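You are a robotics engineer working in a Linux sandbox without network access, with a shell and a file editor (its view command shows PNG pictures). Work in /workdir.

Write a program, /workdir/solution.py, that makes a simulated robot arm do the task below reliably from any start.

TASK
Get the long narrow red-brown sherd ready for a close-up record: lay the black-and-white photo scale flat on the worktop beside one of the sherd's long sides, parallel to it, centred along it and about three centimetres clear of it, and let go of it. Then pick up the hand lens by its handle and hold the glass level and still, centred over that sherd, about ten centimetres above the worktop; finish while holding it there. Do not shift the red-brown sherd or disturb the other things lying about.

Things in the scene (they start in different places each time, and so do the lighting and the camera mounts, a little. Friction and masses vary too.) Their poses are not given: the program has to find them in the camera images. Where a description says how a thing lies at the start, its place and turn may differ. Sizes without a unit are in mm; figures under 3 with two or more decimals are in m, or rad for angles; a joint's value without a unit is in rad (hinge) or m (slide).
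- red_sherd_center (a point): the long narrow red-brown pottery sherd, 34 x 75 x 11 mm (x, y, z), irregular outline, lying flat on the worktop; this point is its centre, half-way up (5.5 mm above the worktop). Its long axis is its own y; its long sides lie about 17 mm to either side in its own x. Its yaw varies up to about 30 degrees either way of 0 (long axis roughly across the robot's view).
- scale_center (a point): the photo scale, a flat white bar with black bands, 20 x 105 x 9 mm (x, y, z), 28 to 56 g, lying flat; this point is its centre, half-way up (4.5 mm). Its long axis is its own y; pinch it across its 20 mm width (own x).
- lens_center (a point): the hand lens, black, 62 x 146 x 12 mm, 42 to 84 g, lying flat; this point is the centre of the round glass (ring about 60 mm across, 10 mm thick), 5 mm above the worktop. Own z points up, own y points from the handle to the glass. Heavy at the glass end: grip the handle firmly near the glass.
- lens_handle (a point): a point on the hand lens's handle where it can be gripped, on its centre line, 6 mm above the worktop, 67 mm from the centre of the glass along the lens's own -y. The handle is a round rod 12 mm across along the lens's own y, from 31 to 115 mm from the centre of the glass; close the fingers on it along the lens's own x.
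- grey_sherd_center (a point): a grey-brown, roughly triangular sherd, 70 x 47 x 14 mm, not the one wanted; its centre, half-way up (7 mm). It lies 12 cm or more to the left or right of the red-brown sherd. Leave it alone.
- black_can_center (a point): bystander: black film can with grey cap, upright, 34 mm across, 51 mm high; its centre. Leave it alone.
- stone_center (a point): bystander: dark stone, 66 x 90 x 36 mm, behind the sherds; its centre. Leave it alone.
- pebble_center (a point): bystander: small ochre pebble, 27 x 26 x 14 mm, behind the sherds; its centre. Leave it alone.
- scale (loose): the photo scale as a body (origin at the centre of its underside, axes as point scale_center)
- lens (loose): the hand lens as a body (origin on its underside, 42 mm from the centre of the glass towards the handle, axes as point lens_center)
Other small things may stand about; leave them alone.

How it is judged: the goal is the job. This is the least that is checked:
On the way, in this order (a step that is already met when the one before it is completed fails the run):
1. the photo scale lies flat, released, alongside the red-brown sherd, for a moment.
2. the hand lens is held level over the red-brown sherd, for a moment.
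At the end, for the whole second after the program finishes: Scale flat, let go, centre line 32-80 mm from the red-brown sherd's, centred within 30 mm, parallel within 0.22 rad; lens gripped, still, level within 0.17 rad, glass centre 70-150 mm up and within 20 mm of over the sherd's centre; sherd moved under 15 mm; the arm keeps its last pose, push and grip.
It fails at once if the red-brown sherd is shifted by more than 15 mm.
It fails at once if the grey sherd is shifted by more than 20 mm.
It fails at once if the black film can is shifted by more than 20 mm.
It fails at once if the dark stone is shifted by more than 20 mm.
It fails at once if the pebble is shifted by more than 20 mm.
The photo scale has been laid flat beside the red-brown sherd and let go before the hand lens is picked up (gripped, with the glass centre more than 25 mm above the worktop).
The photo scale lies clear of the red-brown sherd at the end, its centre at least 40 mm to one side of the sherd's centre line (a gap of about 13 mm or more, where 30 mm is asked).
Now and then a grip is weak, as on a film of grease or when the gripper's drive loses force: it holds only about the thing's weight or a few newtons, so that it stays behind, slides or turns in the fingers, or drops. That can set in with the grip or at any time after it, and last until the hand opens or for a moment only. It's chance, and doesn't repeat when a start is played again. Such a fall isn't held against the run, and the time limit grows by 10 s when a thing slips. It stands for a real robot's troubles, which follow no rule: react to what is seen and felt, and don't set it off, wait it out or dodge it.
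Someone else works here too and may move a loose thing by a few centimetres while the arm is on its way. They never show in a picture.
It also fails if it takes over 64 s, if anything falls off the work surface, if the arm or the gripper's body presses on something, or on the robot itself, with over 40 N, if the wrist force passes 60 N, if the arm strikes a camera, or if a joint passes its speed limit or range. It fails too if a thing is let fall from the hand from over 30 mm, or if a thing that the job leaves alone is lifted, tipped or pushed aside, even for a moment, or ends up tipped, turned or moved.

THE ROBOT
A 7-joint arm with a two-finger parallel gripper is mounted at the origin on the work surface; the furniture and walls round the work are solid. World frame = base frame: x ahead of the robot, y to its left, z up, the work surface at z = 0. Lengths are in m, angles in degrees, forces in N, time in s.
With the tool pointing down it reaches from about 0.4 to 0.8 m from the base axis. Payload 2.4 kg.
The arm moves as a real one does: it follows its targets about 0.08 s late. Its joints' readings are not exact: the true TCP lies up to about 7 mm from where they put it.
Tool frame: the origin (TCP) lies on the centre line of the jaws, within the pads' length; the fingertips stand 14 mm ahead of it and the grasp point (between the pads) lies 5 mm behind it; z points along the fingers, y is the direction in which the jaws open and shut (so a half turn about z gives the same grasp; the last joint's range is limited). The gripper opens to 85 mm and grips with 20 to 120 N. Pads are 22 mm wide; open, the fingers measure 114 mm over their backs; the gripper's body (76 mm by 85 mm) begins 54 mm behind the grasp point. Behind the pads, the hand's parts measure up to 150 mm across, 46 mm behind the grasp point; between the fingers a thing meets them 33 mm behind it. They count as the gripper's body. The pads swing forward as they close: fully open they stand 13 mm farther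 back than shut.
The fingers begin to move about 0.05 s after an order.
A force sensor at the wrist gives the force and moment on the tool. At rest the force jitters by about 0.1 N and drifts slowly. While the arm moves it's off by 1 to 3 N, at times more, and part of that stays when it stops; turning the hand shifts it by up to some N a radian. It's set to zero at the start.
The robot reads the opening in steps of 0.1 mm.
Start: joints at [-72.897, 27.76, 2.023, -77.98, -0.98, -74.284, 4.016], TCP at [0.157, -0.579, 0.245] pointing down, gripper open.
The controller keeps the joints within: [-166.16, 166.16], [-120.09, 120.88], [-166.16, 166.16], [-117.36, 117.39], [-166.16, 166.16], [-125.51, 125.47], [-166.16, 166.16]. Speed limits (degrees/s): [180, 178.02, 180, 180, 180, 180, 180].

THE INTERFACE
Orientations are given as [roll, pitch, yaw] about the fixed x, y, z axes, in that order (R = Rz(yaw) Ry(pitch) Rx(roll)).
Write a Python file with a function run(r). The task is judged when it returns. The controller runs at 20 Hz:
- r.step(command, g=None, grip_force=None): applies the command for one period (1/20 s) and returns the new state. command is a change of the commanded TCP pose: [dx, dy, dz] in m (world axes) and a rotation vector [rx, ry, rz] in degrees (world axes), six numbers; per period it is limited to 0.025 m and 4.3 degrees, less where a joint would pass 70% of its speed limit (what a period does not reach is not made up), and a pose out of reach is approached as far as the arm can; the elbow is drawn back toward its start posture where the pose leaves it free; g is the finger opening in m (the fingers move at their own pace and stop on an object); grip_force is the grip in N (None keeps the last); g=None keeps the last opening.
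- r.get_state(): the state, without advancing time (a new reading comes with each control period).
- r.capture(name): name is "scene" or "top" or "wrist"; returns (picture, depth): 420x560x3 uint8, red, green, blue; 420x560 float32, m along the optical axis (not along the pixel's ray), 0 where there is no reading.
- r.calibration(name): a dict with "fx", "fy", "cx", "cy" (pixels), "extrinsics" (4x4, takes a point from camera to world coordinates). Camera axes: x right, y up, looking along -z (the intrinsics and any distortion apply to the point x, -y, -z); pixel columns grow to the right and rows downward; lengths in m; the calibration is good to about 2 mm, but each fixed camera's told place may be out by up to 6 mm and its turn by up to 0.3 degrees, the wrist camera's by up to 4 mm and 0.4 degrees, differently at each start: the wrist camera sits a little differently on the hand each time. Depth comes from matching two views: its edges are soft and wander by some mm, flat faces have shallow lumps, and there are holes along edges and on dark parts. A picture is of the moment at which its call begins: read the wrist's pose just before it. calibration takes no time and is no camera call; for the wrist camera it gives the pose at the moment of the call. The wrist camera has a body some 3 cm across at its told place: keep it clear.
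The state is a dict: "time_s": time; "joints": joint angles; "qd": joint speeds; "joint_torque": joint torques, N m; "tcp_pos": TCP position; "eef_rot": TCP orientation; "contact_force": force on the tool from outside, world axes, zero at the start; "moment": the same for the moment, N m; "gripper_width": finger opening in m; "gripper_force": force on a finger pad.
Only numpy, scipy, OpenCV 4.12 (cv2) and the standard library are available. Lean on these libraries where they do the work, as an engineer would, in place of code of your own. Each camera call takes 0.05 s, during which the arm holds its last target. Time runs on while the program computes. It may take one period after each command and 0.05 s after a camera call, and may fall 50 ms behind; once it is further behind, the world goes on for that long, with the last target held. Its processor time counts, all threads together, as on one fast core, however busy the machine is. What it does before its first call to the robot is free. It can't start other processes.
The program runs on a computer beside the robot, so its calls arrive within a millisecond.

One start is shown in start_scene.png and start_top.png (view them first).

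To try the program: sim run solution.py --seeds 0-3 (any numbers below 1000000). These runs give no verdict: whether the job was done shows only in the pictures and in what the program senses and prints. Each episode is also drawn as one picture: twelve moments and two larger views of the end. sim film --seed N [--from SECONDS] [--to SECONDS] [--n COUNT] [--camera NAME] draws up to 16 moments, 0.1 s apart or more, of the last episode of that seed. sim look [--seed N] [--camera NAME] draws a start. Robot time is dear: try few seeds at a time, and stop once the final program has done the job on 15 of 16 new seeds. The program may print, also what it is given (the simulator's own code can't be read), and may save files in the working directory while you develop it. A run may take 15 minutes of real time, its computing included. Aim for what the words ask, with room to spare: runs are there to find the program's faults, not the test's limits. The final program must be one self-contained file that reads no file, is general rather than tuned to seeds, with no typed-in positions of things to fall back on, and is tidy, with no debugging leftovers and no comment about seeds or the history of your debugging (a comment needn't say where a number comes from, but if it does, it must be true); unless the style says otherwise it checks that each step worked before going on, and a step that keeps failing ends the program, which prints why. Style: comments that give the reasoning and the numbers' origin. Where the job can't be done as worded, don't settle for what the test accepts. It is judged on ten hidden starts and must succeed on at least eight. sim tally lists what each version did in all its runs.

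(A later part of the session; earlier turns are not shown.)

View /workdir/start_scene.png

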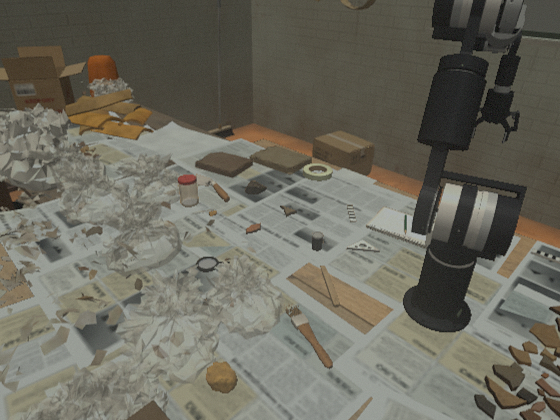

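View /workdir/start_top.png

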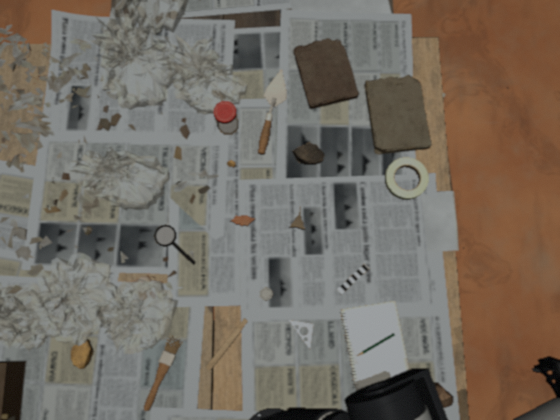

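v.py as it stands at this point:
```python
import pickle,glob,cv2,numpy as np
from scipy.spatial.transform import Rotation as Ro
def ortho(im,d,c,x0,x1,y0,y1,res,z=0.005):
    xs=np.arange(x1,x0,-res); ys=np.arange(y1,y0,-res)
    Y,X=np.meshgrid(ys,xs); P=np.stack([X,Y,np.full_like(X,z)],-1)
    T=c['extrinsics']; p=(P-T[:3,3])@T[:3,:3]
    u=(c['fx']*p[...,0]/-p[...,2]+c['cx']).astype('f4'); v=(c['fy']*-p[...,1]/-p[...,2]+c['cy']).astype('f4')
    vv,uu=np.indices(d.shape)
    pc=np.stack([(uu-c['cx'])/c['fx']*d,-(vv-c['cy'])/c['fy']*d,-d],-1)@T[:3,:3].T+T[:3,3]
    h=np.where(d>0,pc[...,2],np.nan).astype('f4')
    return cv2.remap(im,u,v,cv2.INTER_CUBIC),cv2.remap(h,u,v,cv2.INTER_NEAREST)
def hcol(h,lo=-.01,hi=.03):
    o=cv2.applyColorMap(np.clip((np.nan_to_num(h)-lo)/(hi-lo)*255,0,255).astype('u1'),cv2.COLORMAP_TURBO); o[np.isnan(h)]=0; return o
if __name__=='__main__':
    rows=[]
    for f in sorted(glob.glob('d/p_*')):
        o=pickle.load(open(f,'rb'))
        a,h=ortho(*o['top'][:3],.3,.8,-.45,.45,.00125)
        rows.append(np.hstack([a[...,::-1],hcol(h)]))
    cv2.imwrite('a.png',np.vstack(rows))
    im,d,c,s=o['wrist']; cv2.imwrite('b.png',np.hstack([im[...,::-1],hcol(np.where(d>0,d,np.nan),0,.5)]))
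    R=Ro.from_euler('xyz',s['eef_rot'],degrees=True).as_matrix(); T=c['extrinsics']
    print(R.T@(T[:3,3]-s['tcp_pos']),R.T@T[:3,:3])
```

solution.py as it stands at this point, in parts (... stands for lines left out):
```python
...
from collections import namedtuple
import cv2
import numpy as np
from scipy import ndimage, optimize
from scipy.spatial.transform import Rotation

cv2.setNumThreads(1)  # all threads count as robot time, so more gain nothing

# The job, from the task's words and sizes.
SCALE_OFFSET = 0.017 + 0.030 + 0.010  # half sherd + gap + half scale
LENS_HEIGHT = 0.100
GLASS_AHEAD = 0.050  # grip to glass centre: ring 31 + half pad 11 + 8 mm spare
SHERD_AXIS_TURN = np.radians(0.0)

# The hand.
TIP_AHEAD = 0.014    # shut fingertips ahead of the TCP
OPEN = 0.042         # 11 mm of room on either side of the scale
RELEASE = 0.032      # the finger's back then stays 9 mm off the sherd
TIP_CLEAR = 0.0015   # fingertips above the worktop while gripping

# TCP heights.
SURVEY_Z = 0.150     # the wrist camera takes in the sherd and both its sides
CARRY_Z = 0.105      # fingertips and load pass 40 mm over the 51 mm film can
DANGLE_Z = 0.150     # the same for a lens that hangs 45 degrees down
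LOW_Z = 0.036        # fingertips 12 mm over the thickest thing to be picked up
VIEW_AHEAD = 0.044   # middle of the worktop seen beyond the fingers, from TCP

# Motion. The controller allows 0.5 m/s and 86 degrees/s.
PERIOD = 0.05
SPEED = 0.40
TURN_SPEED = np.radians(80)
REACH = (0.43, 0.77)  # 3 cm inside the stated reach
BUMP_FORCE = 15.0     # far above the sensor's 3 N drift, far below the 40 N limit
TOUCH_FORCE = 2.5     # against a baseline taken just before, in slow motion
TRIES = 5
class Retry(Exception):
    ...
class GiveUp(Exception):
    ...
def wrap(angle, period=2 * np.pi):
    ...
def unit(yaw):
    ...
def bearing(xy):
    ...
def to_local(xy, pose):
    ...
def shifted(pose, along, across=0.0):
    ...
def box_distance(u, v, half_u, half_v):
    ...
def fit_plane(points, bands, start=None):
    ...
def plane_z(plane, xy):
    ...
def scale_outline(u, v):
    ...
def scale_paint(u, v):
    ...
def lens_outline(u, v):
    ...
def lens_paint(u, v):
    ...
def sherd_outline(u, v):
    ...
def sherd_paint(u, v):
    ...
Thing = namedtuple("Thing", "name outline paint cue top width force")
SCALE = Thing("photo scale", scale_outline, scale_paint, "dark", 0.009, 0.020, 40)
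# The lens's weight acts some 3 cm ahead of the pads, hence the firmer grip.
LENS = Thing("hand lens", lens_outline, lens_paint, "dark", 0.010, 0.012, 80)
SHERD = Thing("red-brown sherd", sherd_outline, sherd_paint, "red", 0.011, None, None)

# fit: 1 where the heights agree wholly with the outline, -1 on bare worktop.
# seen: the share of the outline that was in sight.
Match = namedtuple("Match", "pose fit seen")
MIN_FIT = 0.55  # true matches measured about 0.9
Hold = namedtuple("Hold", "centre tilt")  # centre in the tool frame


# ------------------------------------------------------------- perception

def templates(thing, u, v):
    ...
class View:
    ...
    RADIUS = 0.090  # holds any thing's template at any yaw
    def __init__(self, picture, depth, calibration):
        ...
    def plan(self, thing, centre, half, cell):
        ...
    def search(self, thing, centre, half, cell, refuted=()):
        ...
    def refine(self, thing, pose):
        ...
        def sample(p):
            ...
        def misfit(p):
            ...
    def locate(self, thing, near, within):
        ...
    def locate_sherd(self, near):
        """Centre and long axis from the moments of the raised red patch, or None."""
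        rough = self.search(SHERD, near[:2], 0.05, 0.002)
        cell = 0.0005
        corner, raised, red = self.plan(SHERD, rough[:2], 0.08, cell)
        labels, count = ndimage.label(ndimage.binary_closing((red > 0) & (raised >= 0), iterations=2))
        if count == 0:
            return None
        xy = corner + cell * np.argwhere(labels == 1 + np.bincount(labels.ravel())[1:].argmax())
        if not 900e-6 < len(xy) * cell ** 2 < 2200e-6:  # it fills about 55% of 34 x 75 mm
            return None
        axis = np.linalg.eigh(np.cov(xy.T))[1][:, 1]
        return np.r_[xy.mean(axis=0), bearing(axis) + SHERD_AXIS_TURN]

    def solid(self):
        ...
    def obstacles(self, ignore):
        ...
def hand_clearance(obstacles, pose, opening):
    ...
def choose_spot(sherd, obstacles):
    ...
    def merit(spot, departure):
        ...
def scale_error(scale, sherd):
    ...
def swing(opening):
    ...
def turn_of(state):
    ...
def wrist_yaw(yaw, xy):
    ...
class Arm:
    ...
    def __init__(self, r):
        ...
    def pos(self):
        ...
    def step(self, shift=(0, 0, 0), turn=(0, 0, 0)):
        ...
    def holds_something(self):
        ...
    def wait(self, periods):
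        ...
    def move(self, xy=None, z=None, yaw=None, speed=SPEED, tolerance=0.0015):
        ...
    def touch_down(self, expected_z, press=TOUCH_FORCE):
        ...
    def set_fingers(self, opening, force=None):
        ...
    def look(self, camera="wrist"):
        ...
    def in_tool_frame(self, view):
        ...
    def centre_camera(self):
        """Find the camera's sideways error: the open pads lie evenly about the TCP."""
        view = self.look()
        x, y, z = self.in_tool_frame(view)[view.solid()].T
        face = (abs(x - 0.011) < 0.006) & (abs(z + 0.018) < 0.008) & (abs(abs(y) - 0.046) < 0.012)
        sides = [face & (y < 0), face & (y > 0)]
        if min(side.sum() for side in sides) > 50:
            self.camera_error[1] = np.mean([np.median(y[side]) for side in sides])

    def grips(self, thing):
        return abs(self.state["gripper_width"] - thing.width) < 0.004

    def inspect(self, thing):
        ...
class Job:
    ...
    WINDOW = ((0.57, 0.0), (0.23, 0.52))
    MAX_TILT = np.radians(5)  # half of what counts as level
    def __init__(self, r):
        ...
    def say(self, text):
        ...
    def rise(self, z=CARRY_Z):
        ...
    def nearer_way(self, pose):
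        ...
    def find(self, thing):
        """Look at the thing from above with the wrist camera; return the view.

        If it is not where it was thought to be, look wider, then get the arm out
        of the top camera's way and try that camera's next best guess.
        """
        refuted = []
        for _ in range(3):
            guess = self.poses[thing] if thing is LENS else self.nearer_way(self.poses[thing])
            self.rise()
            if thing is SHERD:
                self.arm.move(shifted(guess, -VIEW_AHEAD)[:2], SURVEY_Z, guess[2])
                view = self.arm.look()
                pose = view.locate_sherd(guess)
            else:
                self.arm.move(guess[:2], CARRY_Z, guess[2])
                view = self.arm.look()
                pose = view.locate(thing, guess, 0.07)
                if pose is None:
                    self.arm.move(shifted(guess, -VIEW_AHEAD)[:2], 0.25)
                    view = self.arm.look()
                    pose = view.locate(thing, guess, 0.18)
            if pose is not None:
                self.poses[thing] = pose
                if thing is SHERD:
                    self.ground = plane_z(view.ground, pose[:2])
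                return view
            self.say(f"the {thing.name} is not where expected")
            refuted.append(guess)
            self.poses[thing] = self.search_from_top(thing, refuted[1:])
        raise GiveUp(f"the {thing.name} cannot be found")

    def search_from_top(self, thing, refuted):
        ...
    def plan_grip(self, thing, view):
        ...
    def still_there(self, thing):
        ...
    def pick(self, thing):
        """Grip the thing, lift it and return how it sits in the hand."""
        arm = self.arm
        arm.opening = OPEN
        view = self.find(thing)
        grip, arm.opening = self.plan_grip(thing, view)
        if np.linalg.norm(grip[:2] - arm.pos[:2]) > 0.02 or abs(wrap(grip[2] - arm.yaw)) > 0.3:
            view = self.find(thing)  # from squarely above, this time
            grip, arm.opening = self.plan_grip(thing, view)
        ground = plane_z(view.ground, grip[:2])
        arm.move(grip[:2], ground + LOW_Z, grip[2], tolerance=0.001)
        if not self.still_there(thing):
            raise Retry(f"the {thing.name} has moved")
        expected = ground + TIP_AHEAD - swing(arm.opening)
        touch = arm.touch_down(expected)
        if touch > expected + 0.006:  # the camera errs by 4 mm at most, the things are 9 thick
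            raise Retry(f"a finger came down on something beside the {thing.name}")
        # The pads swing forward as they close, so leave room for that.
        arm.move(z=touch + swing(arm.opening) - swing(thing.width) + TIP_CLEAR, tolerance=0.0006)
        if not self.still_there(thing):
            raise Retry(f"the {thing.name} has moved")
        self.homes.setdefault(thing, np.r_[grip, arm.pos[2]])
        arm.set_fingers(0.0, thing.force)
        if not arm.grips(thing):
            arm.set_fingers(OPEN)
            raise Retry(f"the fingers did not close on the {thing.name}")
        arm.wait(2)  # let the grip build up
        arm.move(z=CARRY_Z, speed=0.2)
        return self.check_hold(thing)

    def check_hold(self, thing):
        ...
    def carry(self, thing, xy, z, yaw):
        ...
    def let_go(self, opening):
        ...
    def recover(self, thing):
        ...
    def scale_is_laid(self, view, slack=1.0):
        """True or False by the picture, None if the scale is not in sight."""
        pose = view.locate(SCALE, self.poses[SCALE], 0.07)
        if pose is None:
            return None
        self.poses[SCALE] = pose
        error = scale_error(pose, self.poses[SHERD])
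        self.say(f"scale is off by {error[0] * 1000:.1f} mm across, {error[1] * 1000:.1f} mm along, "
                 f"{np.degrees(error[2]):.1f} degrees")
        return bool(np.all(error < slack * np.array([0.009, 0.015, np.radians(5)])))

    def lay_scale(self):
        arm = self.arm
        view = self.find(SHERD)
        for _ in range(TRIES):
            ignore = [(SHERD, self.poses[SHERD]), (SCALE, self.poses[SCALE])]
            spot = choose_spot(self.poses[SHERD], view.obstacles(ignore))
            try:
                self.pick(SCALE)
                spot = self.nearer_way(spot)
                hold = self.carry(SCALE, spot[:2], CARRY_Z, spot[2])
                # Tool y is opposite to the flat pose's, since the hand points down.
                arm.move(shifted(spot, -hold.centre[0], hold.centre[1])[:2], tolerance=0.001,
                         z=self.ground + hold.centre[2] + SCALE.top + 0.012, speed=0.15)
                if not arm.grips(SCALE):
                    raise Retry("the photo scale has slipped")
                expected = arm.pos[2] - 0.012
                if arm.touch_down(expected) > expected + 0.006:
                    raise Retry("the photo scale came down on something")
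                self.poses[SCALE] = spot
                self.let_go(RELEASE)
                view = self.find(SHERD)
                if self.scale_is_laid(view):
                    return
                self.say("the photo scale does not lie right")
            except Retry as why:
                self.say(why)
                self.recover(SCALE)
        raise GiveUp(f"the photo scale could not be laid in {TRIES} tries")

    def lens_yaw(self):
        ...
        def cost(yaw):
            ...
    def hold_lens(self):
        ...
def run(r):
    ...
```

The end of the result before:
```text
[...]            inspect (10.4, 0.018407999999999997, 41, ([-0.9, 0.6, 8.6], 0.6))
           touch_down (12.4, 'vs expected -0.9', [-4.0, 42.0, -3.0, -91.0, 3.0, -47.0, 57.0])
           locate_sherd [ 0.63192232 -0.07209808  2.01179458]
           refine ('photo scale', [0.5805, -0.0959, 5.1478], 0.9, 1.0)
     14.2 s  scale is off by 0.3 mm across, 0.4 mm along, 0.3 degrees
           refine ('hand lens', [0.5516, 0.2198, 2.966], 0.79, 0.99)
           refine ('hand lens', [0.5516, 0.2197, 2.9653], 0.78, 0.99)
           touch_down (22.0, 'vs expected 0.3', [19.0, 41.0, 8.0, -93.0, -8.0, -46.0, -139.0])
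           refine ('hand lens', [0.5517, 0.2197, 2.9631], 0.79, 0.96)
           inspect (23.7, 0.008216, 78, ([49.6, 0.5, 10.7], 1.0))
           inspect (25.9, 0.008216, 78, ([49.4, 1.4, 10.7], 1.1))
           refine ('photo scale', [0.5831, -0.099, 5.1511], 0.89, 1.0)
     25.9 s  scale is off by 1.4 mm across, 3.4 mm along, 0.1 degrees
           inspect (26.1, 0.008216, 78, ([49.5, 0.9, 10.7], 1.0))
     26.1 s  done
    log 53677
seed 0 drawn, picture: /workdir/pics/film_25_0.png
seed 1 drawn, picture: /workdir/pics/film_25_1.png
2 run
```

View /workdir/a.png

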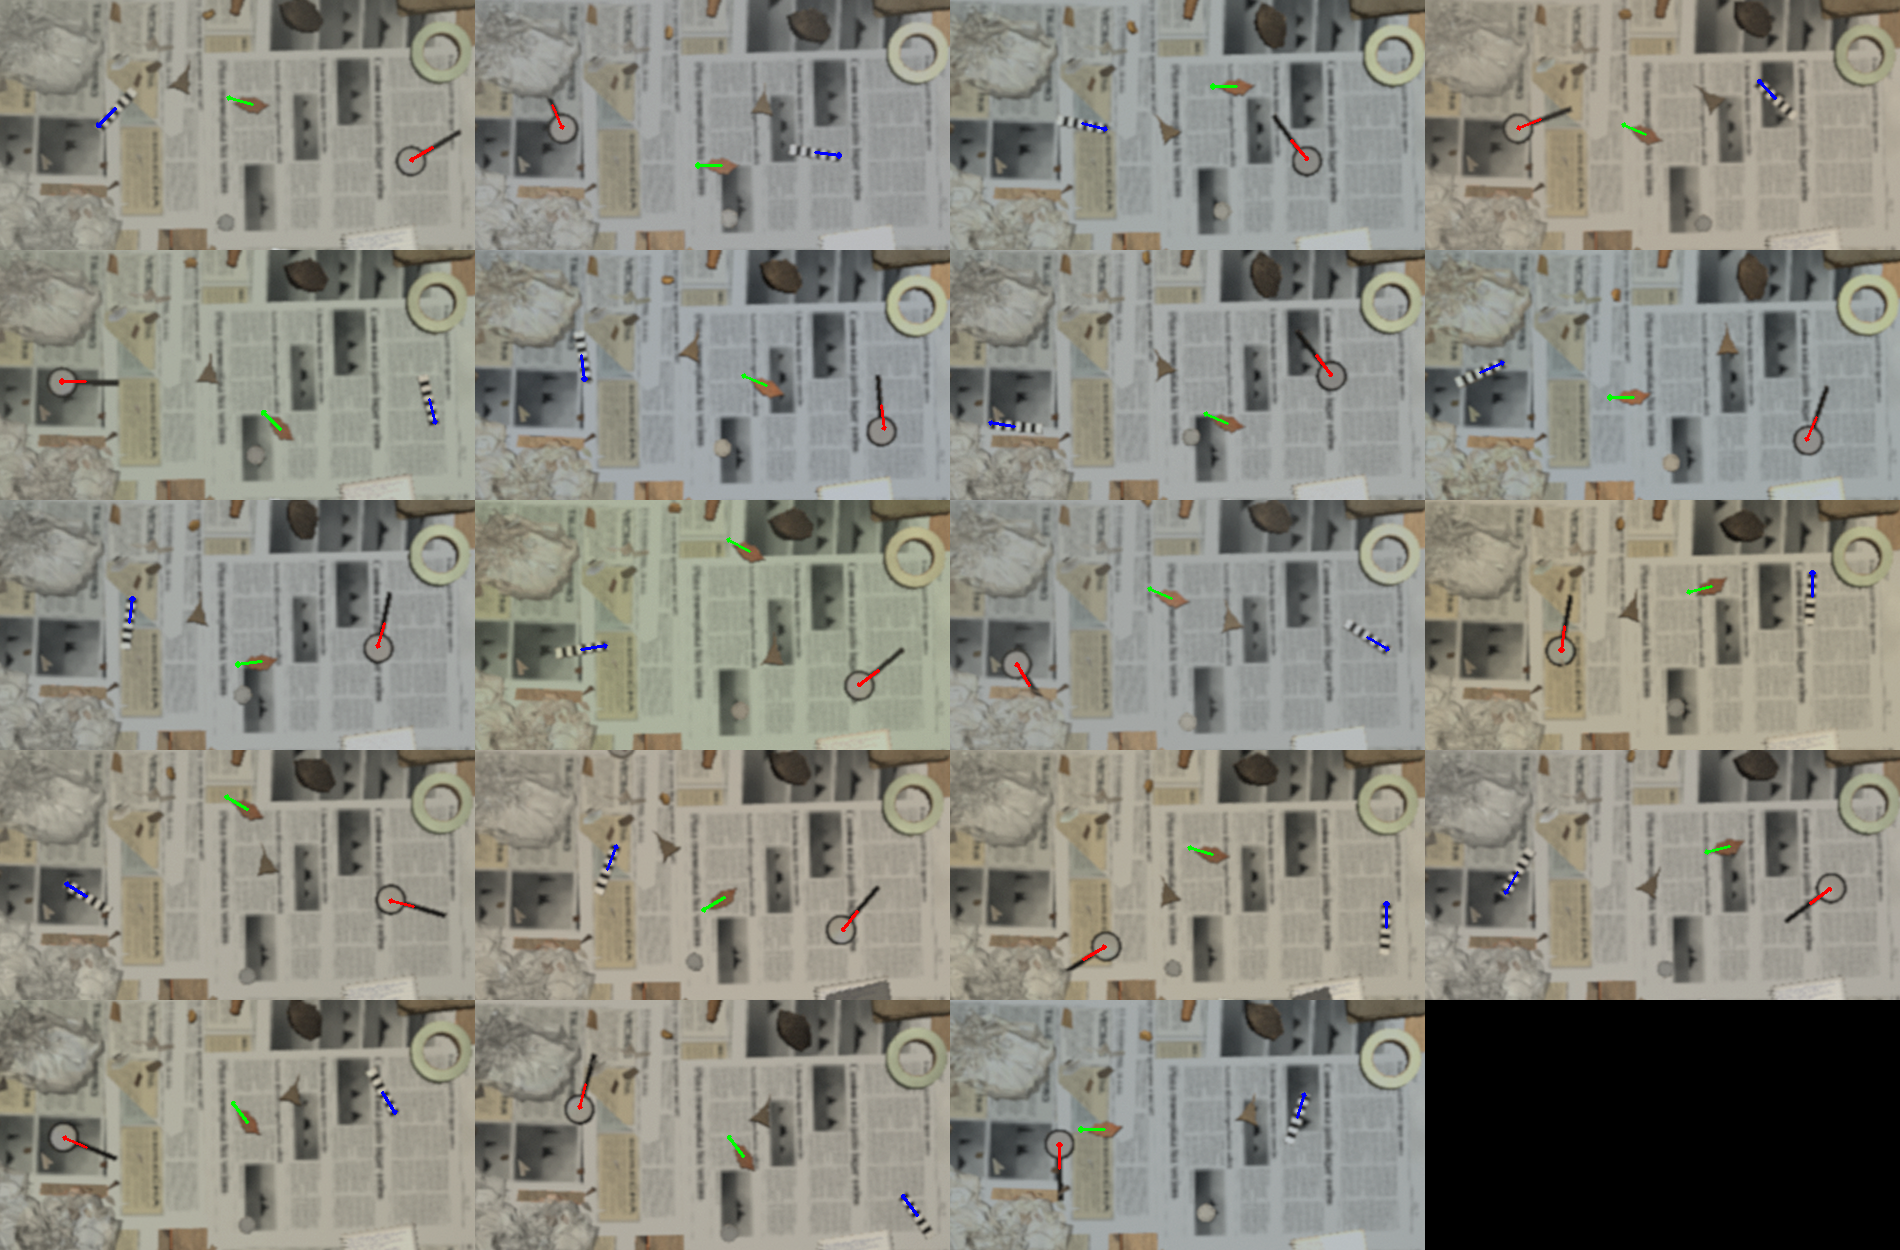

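```bash
cd /workdir; cat > t2.py <<'E'
from v import *
import solution as S,sys
A=[]
for f in sorted(glob.glob('d/run_*')):
    caps,log=pickle.load(open(f,'rb')); V=S.View(*caps[1][1:4]); g=V.search(S.SHERD,*S.Job.WINDOW,.003)
    for n,im,d,c,st in caps:
        if n!='wrist' or not .145<st['tcp_pos'][2]<.155: continue
        W=S.View(im,d,c); p=W.locate_sherd(g)
        if p is None: continue
        u,v=np.mgrid[-.05:.05:.0002,-.035:.035:.0002]; xy=p[:2]+u[...,None]*S.unit(p[2])+v[...,None]*S.unit(p[2]+np.pi/2)
        q=(np.dstack([xy,S.plane_z(W.ground,xy)+.011])-W.eye)@W.turn
        a=cv2.remap(im,(c['cx']-c['fx']*q[...,0]/q[...,2]).astype('f4'),(c['cy']+c['fy']*q[...,1]/q[...,2]).astype('f4'),cv2.INTER_CUBIC)[...,::-1].copy()
        cv2.rectangle(a,(175-85,250-187),(175+85,250+187),(0,255,0)); cv2.line(a,(175,0),(175,500),(255,0,0)); A.append(a)
cv2.imwrite('a.png',np.hstack(A[:5]))
E
python3 t2.py
```

View /workdir/a.png

View /workdir/pics/film_25_0.png

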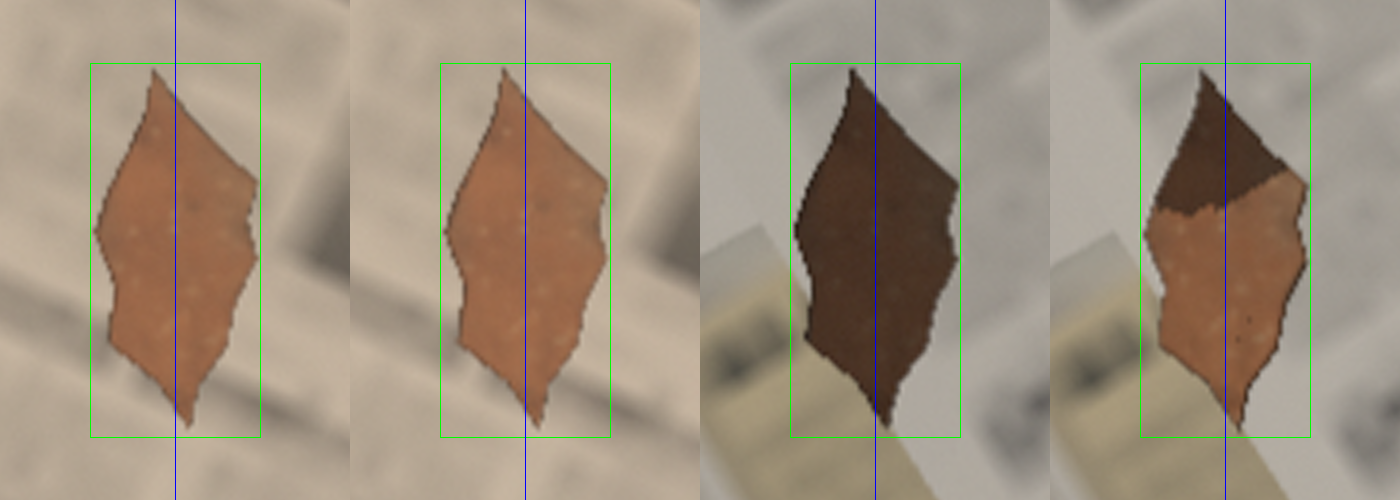

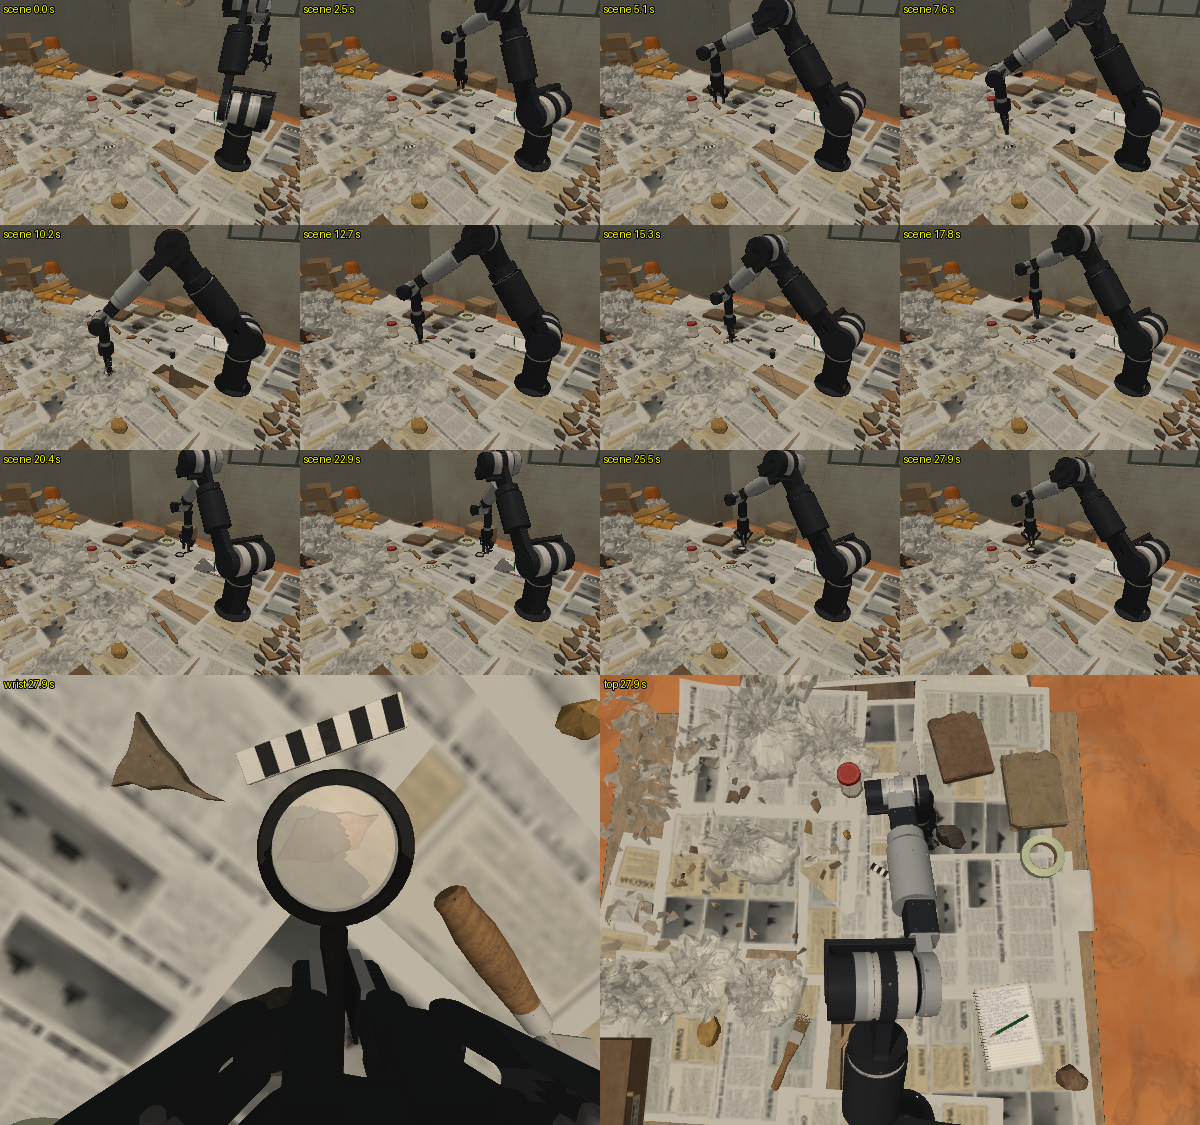

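```bash
cd /workdir; cat > e2.py <<'E'
exec(open('ed.py').read())
rep("SHERD_AXIS_TURN = np.radians(0.0)\n","")
rep('''        """Centre and long axis from the moments of the raised red patch, or None."""''','''        """Centre and long axis of the raised red patch, or None if it is not seen whole.

        The outline is a ragged rhomb: its axis of inertia and its tip-to-tip line
        were measured 6 degrees apart, and both fit the stated size. Take their mean.
        """''')
between("        if not 900e-6","    def solid",'''        if not 1100e-6 < len(xy) * cell ** 2 < 1800e-6:  # it measures about 1400 mm^2
            return None
        axis = np.linalg.eigh(np.cov(xy.T))[1][:, 1]
        along = xy @ axis
        tips = xy[along > along.max() - 0.003].mean(axis=0) - xy[along < along.min() + 0.003].mean(axis=0)
        if np.linalg.norm(tips) < 0.058:
            return None
        return np.r_[xy.mean(axis=0), bearing(axis + tips / np.linalg.norm(tips))]

''')
rep('''"""Find the camera's sideways error: the open pads lie evenly about the TCP."""''','''"""Find the camera's error in x and y from the open pads' edges.

        These face the camera 11 mm from the TCP, and lie evenly on either side of it.
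        """''')
rep('''            self.camera_error[1] =''','''            self.camera_error[0] = np.median(x[face]) - 0.011
            self.camera_error[1] =''')
rep('''        return abs(self.state["gripper_width"] - thing.width) < 0.004''','''        # The fingers give under load: they read 4 mm too narrow at 80 N.
        return -0.007 < self.state["gripper_width"] - thing.width < 0.003''')
rep("0.009, 0.015, np.radians(5)","0.009, 0.018, np.radians(5)")
rep("slack=1.6","slack=1.4")
rep("true matches measured about 0.9","true matches measured 0.75 to 0.9")
between("            if thing is SHERD:\n                self.arm.move",'            self.say(f"the {thing.name} is not where','''            # The later viewpoints see further, and round scraps of paper in the way.
            if thing is SHERD:
                viewpoints = [(-VIEW_AHEAD, 0, SURVEY_Z), (-VIEW_AHEAD, 0.07, SURVEY_Z), (-VIEW_AHEAD, -0.07, SURVEY_Z)]
            else:
                viewpoints = [(0, 0, CARRY_Z), (-VIEW_AHEAD, 0, WIDE_Z)]
            for along, across, z in viewpoints:
                self.arm.move(shifted(guess, along, across)[:2], z, guess[2])
                view = self.arm.look()
                if thing is SHERD:
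                    pose = view.locate_sherd(guess)
                else:
                    pose = view.locate(thing, guess, within=0.7 * z)
                if pose is not None:
                    self.poses[thing] = pose
                    return view
''')
rep('''        view = self.find(SHERD)
        for _''','''        view = self.find(SHERD)
        self.ground = plane_z(view.ground, self.poses[SHERD][:2])
        for _''')
rep("CARRY_Z = 0.105 ","WIDE_Z = 0.250       # it takes in the 20 cm over which a dropped thing may stray\nCARRY_Z = 0.105 ")
rep("> 0.02 or abs(wrap(grip[2] - arm.yaw)) > 0.3:","> 0.02 or abs(wrap(grip[2] - arm.yaw)) > 0.3 or arm.pos[2] > SURVEY_Z:")
open('solution.py','w').write(s)
E
python3 e2.py; cat solution.py devtail.py > dev.py; sim run dev.py --seeds 4,6,8,15
```

```text
seed 4: ran (25.26 s, 0.81 s of it while the program computed)
  peaks (forces smoothed over 0.04 s; joint_speed as a share of its limit): {'wrist_N': 18.09, 'joint_speed': 0.54}
  printed:
           centre_camera [-0.00022591 -0.00115231  0.        ]
           locate_sherd [0.54415616 0.19569787 1.67097755]
           refine ('photo scale', [0.5726, -0.1915, 5.9565], 0.9, 1.0)
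           refine ('photo scale', [0.5727, -0.192, 5.9541], 0.9, 1.0)
           touch_down (8.2, 'vs expected 4.5', [-19.0, 42.0, 6.0, -91.0, -5.0, -47.0, 8.0])
           refine ('photo scale', [0.5733, -0.1924, 5.9565], 0.9, 0.92)
           inspect (9.7, 0.018407999999999997, 41, ([-0.2, 0.9, 12.4], 0.6))
           inspect (12.1, 0.018407999999999997, 41, ([-0.2, 1.2, 12.4], 0.6))
           touch_down (14.4, 'vs expected -1.7', [21.0, 46.0, -1.0, -84.0, 1.0, -50.0, 105.0])
           locate_sherd [0.54419826 0.19583295 1.67030961]
           refine ('photo scale', [0.5968, 0.1919, 4.8153], 0.9, 1.0)
     16.2 s  scale is off by 5.0 mm across, 9.2 mm along, 0.2 degrees
           refine ('hand lens', [0.4649, 0.2845, 0.0372], 0.72, 0.94)
           refine ('hand lens', [0.4656, 0.2843, 0.0334], 0.76, 0.91)
           touch_down (20.8, 'vs expected 4.5', [32.0, 37.0, 4.0, -101.0, -4.0, -42.0, 36.0])
           refine ('hand lens', [0.4657, 0.2843, 0.0319], 0.78, 0.9)
           inspect (22.5, 0.00832, 78, ([48.9, 2.3, 15.1], 0.8))
           inspect (23.6, 0.00832, 78, ([48.8, 1.6, 15.1], 0.4))
           refine ('photo scale', [0.5987, 0.1915, 4.8175], 0.9, 1.0)
     23.6 s  scale is off by 3.2 mm across, 9.7 mm along, 0.3 degrees
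           inspect (23.8, 0.00832, 78, ([49.1, 1.3, 15.1], 0.4))
     23.8 s  done
    log 88279
seed 6: ran (29.76 s, 0.86 s of it while the program computed)
  peaks (forces smoothed over 0.04 s; joint_speed as a share of its limit): {'wrist_N': 13.27, 'joint_speed': 0.37}
  printed:
           centre_camera [-7.70124468e-04 -3.53228068e-05  0.00000000e+00]
           locate_sherd [0.46666975 0.015592   1.56124408]
           refine ('photo scale', [0.4933, -0.1738, 4.5592], 0.89, 0.99)
           refine ('photo scale', [0.4932, -0.1741, 4.563], 0.89, 1.0)
           touch_down (7.3, 'vs expected -1.8', [-14.0, 37.0, -2.0, -103.0, 1.0, -40.0, 82.0])
           refine ('photo scale', [0.493, -0.1749, 4.5618], 0.89, 0.98)
           inspect (9.0, 0.018407999999999997, 41, ([1.2, 1.1, 6.5], 0.5))
           inspect (10.2, 0.018407999999999997, 41, ([1.0, 1.1, 6.5], 0.5))
           touch_down (12.3, 'vs expected -1.3', [6.0, 36.0, -1.0, -103.0, 1.0, -41.0, 96.0])
           locate_sherd [0.46663148 0.01582746 1.5565035 ]
           refine ('photo scale', [0.5232, 0.0151, 4.7117], 0.91, 1.0)
     14.0 s  scale is off by 0.4 mm across, 0.0 mm along, 0.8 degrees
           refine ('hand lens', [0.5849, 0.3531, 3.5621], 0.76, 0.88)
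           refine ('hand lens', [0.5856, 0.3529, 3.5507], 0.74, 0.89)
           touch_down (23.1, 'vs expected -1.5', [20.0, 49.0, 23.0, -79.0, -21.0, -56.0, -157.0])
           refine ('hand lens', [0.5856, 0.3531, 3.5496], 0.74, 0.9)
           inspect (24.7, 0.00832, 78, ([49.1, 0.4, 8.1], 0.8))
           inspect (28.1, 0.00832, 78, ([49.1, 1.7, 8.0], 0.6))
           refine ('photo scale', [0.5257, 0.015, 4.7109], 0.91, 0.99)
     28.1 s  scale is off by 2.1 mm across, 0.1 mm along, 0.7 degrees
           inspect (28.3, 0.00832, 78, ([49.1, 1.4, 8.0], 0.5))
     28.3 s  done
    log 12572
seed 8: ran (61.07 s, 0.92 s of it while the program computed)
  peaks (forces smoothed over 0.04 s; joint_speed as a share of its limit): {'wrist_N': 11.88, 'joint_speed': 0.35}; upsets: ['scale was moved 16 mm at 4.2 s']
  printed:
           centre_camera [-0.00164349 -0.00229011  0.        ]
           locate_sherd [0.50448285 0.09232107 1.67503171]
           refine ('photo scale', [0.5597, 0.4082, 5.1378], 0.89, 1.0)
           refine ('photo scale', [0.5603, 0.4084, 5.1341], 0.88, 1.0)
           touch_down (7.8, 'vs expected 0.1', [34.0, 51.0, 9.0, -72.0, -8.0, -57.0, 109.0])
           refine ('photo scale', [0.5607, 0.4079, 5.1321], 0.88, 0.98)
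           inspect (9.4, 0.018407999999999997, 41, ([48.8, -32.2, 22.5], 14.9))
      9.4 s  the photo scale has slipped
           touch_down (14.9, 'vs expected 0.8', [36.0, 52.0, 5.0, -71.0, -5.0, -57.0, 107.0])
           refine ('photo scale', [0.5587, 0.4072, 5.1348], 0.88, 1.0)
           refine ('photo scale', [0.5594, 0.407, 5.1328], 0.88, 1.0)
           touch_down (18.9, 'vs expected 0.3', [36.0, 52.0, 5.0, -72.0, -4.0, -56.0, 107.0])
           refine ('photo scale', [0.5597, 0.4066, 5.135], 0.87, 0.98)
           inspect (20.6, 0.018303999999999997, 41, ([48.1, -32.2, 22.7], 14.9))
     20.6 s  the photo scale has slipped
           touch_down (25.9, 'vs expected 1.5', [36.0, 52.0, 5.0, -71.0, -4.0, -57.0, 107.0])
           refine ('photo scale', [0.5587, 0.4074, 5.1288], 0.86, 1.0)
           refine ('photo scale', [0.5594, 0.4075, 5.1377], 0.88, 1.0)
           touch_down (29.9, 'vs expected 0.3', [36.0, 52.0, 4.0, -72.0, -4.0, -56.0, 108.0])
           refine ('photo scale', [0.5601, 0.4064, 5.1335], 0.88, 0.99)
           inspect (31.6, 0.018303999999999997, 41, ([47.8, -32.2, 22.9], 15.8))
     31.6 s  the photo scale has slipped
           touch_down (37.0, 'vs expected 1.5', [36.0, 52.0, 5.0, -71.0, -4.0, -57.0, 107.0])
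           refine ('photo scale', [0.5585, 0.4071, 5.1299], 0.88, 1.0)
           refine ('photo scale', [0.5591, 0.4068, 5.1361], 0.89, 1.0)
           touch_down (41.0, 'vs expected 0.4', [36.0, 52.0, 4.0, -72.0, -4.0, -56.0, 108.0])
           refine ('photo scale', [0.5597, 0.406, 5.1352], 0.88, 0.99)
           inspect (42.7, 0.018303999999999997, 41, ([47.5, -32.2, 23.0], 16.8))
     42.7 s  the photo scale has slipped
           touch_down (48.0, 'vs expected 1.4', [36.0, 52.0, 5.0, -71.0, -4.0, -57.0, 107.0])
           refine ('photo scale', [0.5586, 0.407, 2.0024], 0.87, 1.0)
           refine ('photo scale', [0.5595, 0.4066, 1.9969], 0.88, 1.0)
           touch_down (51.9, 'vs expected 0.4', [36.0, 52.0, 5.0, -72.0, -4.0, -56.0, 107.0])
           refine ('photo scale', [0.5598, 0.4064, 1.9976], 0.88, 0.98)
           inspect (53.7, 0.018303999999999997, 41, ([48.4, -32.2, 22.7], 12.5))
     53.7 s  the photo scale has slipped
           touch_down (58.7, 'vs expected 1.4', [36.0, 52.0, 5.0, -72.0, -4.0, -57.0, 107.0])
     59.7 s  stopped: the photo scale could not be laid in 5 tries
    log 36840
seed 15: ran (21.99 s, 0.69 s of it while the program computed)
  peaks (forces smoothed over 0.04 s; joint_speed as a share of its limit): {'wrist_N': 9.37, 'joint_speed': 0.36}
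  printed:
           centre_camera [-0.00014231 -0.00417188  0.        ]
           locate_sherd [0.60372418 0.06011227 1.33137695]
           refine ('photo scale', [0.5303, -0.3329, 4.1305], 0.9, 1.0)
           refine ('photo scale', [0.53, -0.3335, 4.1303], 0.9, 1.0)
           touch_down (8.9, 'vs expected -1.8', [-30.0, 46.0, 1.0, -85.0, -1.0, -50.0, 95.0])
           refine ('photo scale', [0.5297, -0.3341, 4.1302], 0.9, 0.98)
           inspect (10.5, 0.018407999999999997, 41, ([1.5, 0.6, 6.4], 0.8))
           inspect (12.9, 0.018407999999999997, 41, ([1.6, 0.4, 6.5], 0.7))
           touch_down (15.1, 'vs expected -0.9', [10.0, 38.0, 1.0, -98.0, -1.0, -43.0, 116.0])
           locate_sherd [0.60372723 0.0602414  1.33212603]
           refine ('photo scale', [0.5488, 0.0751, 4.4798], 0.91, 1.0)
     17.0 s  scale is off by 0.1 mm across, 1.4 mm along, 0.3 degrees
           refine ('hand lens', [0.4302, 0.3397, 0.6304], 0.75, 0.84)
     20.4 s  stopped: the hand lens cannot be gripped without touching its neighbours
    log 45918
seed 4 drawn, picture: /workdir/pics/film_29_4.png
seed 6 drawn, picture: /workdir/pics/film_29_6.png
seed 8 drawn, picture: /workdir/pics/film_29_8.png
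seed 15 drawn, picture: /workdir/pics/film_29_15.png
4 run
```

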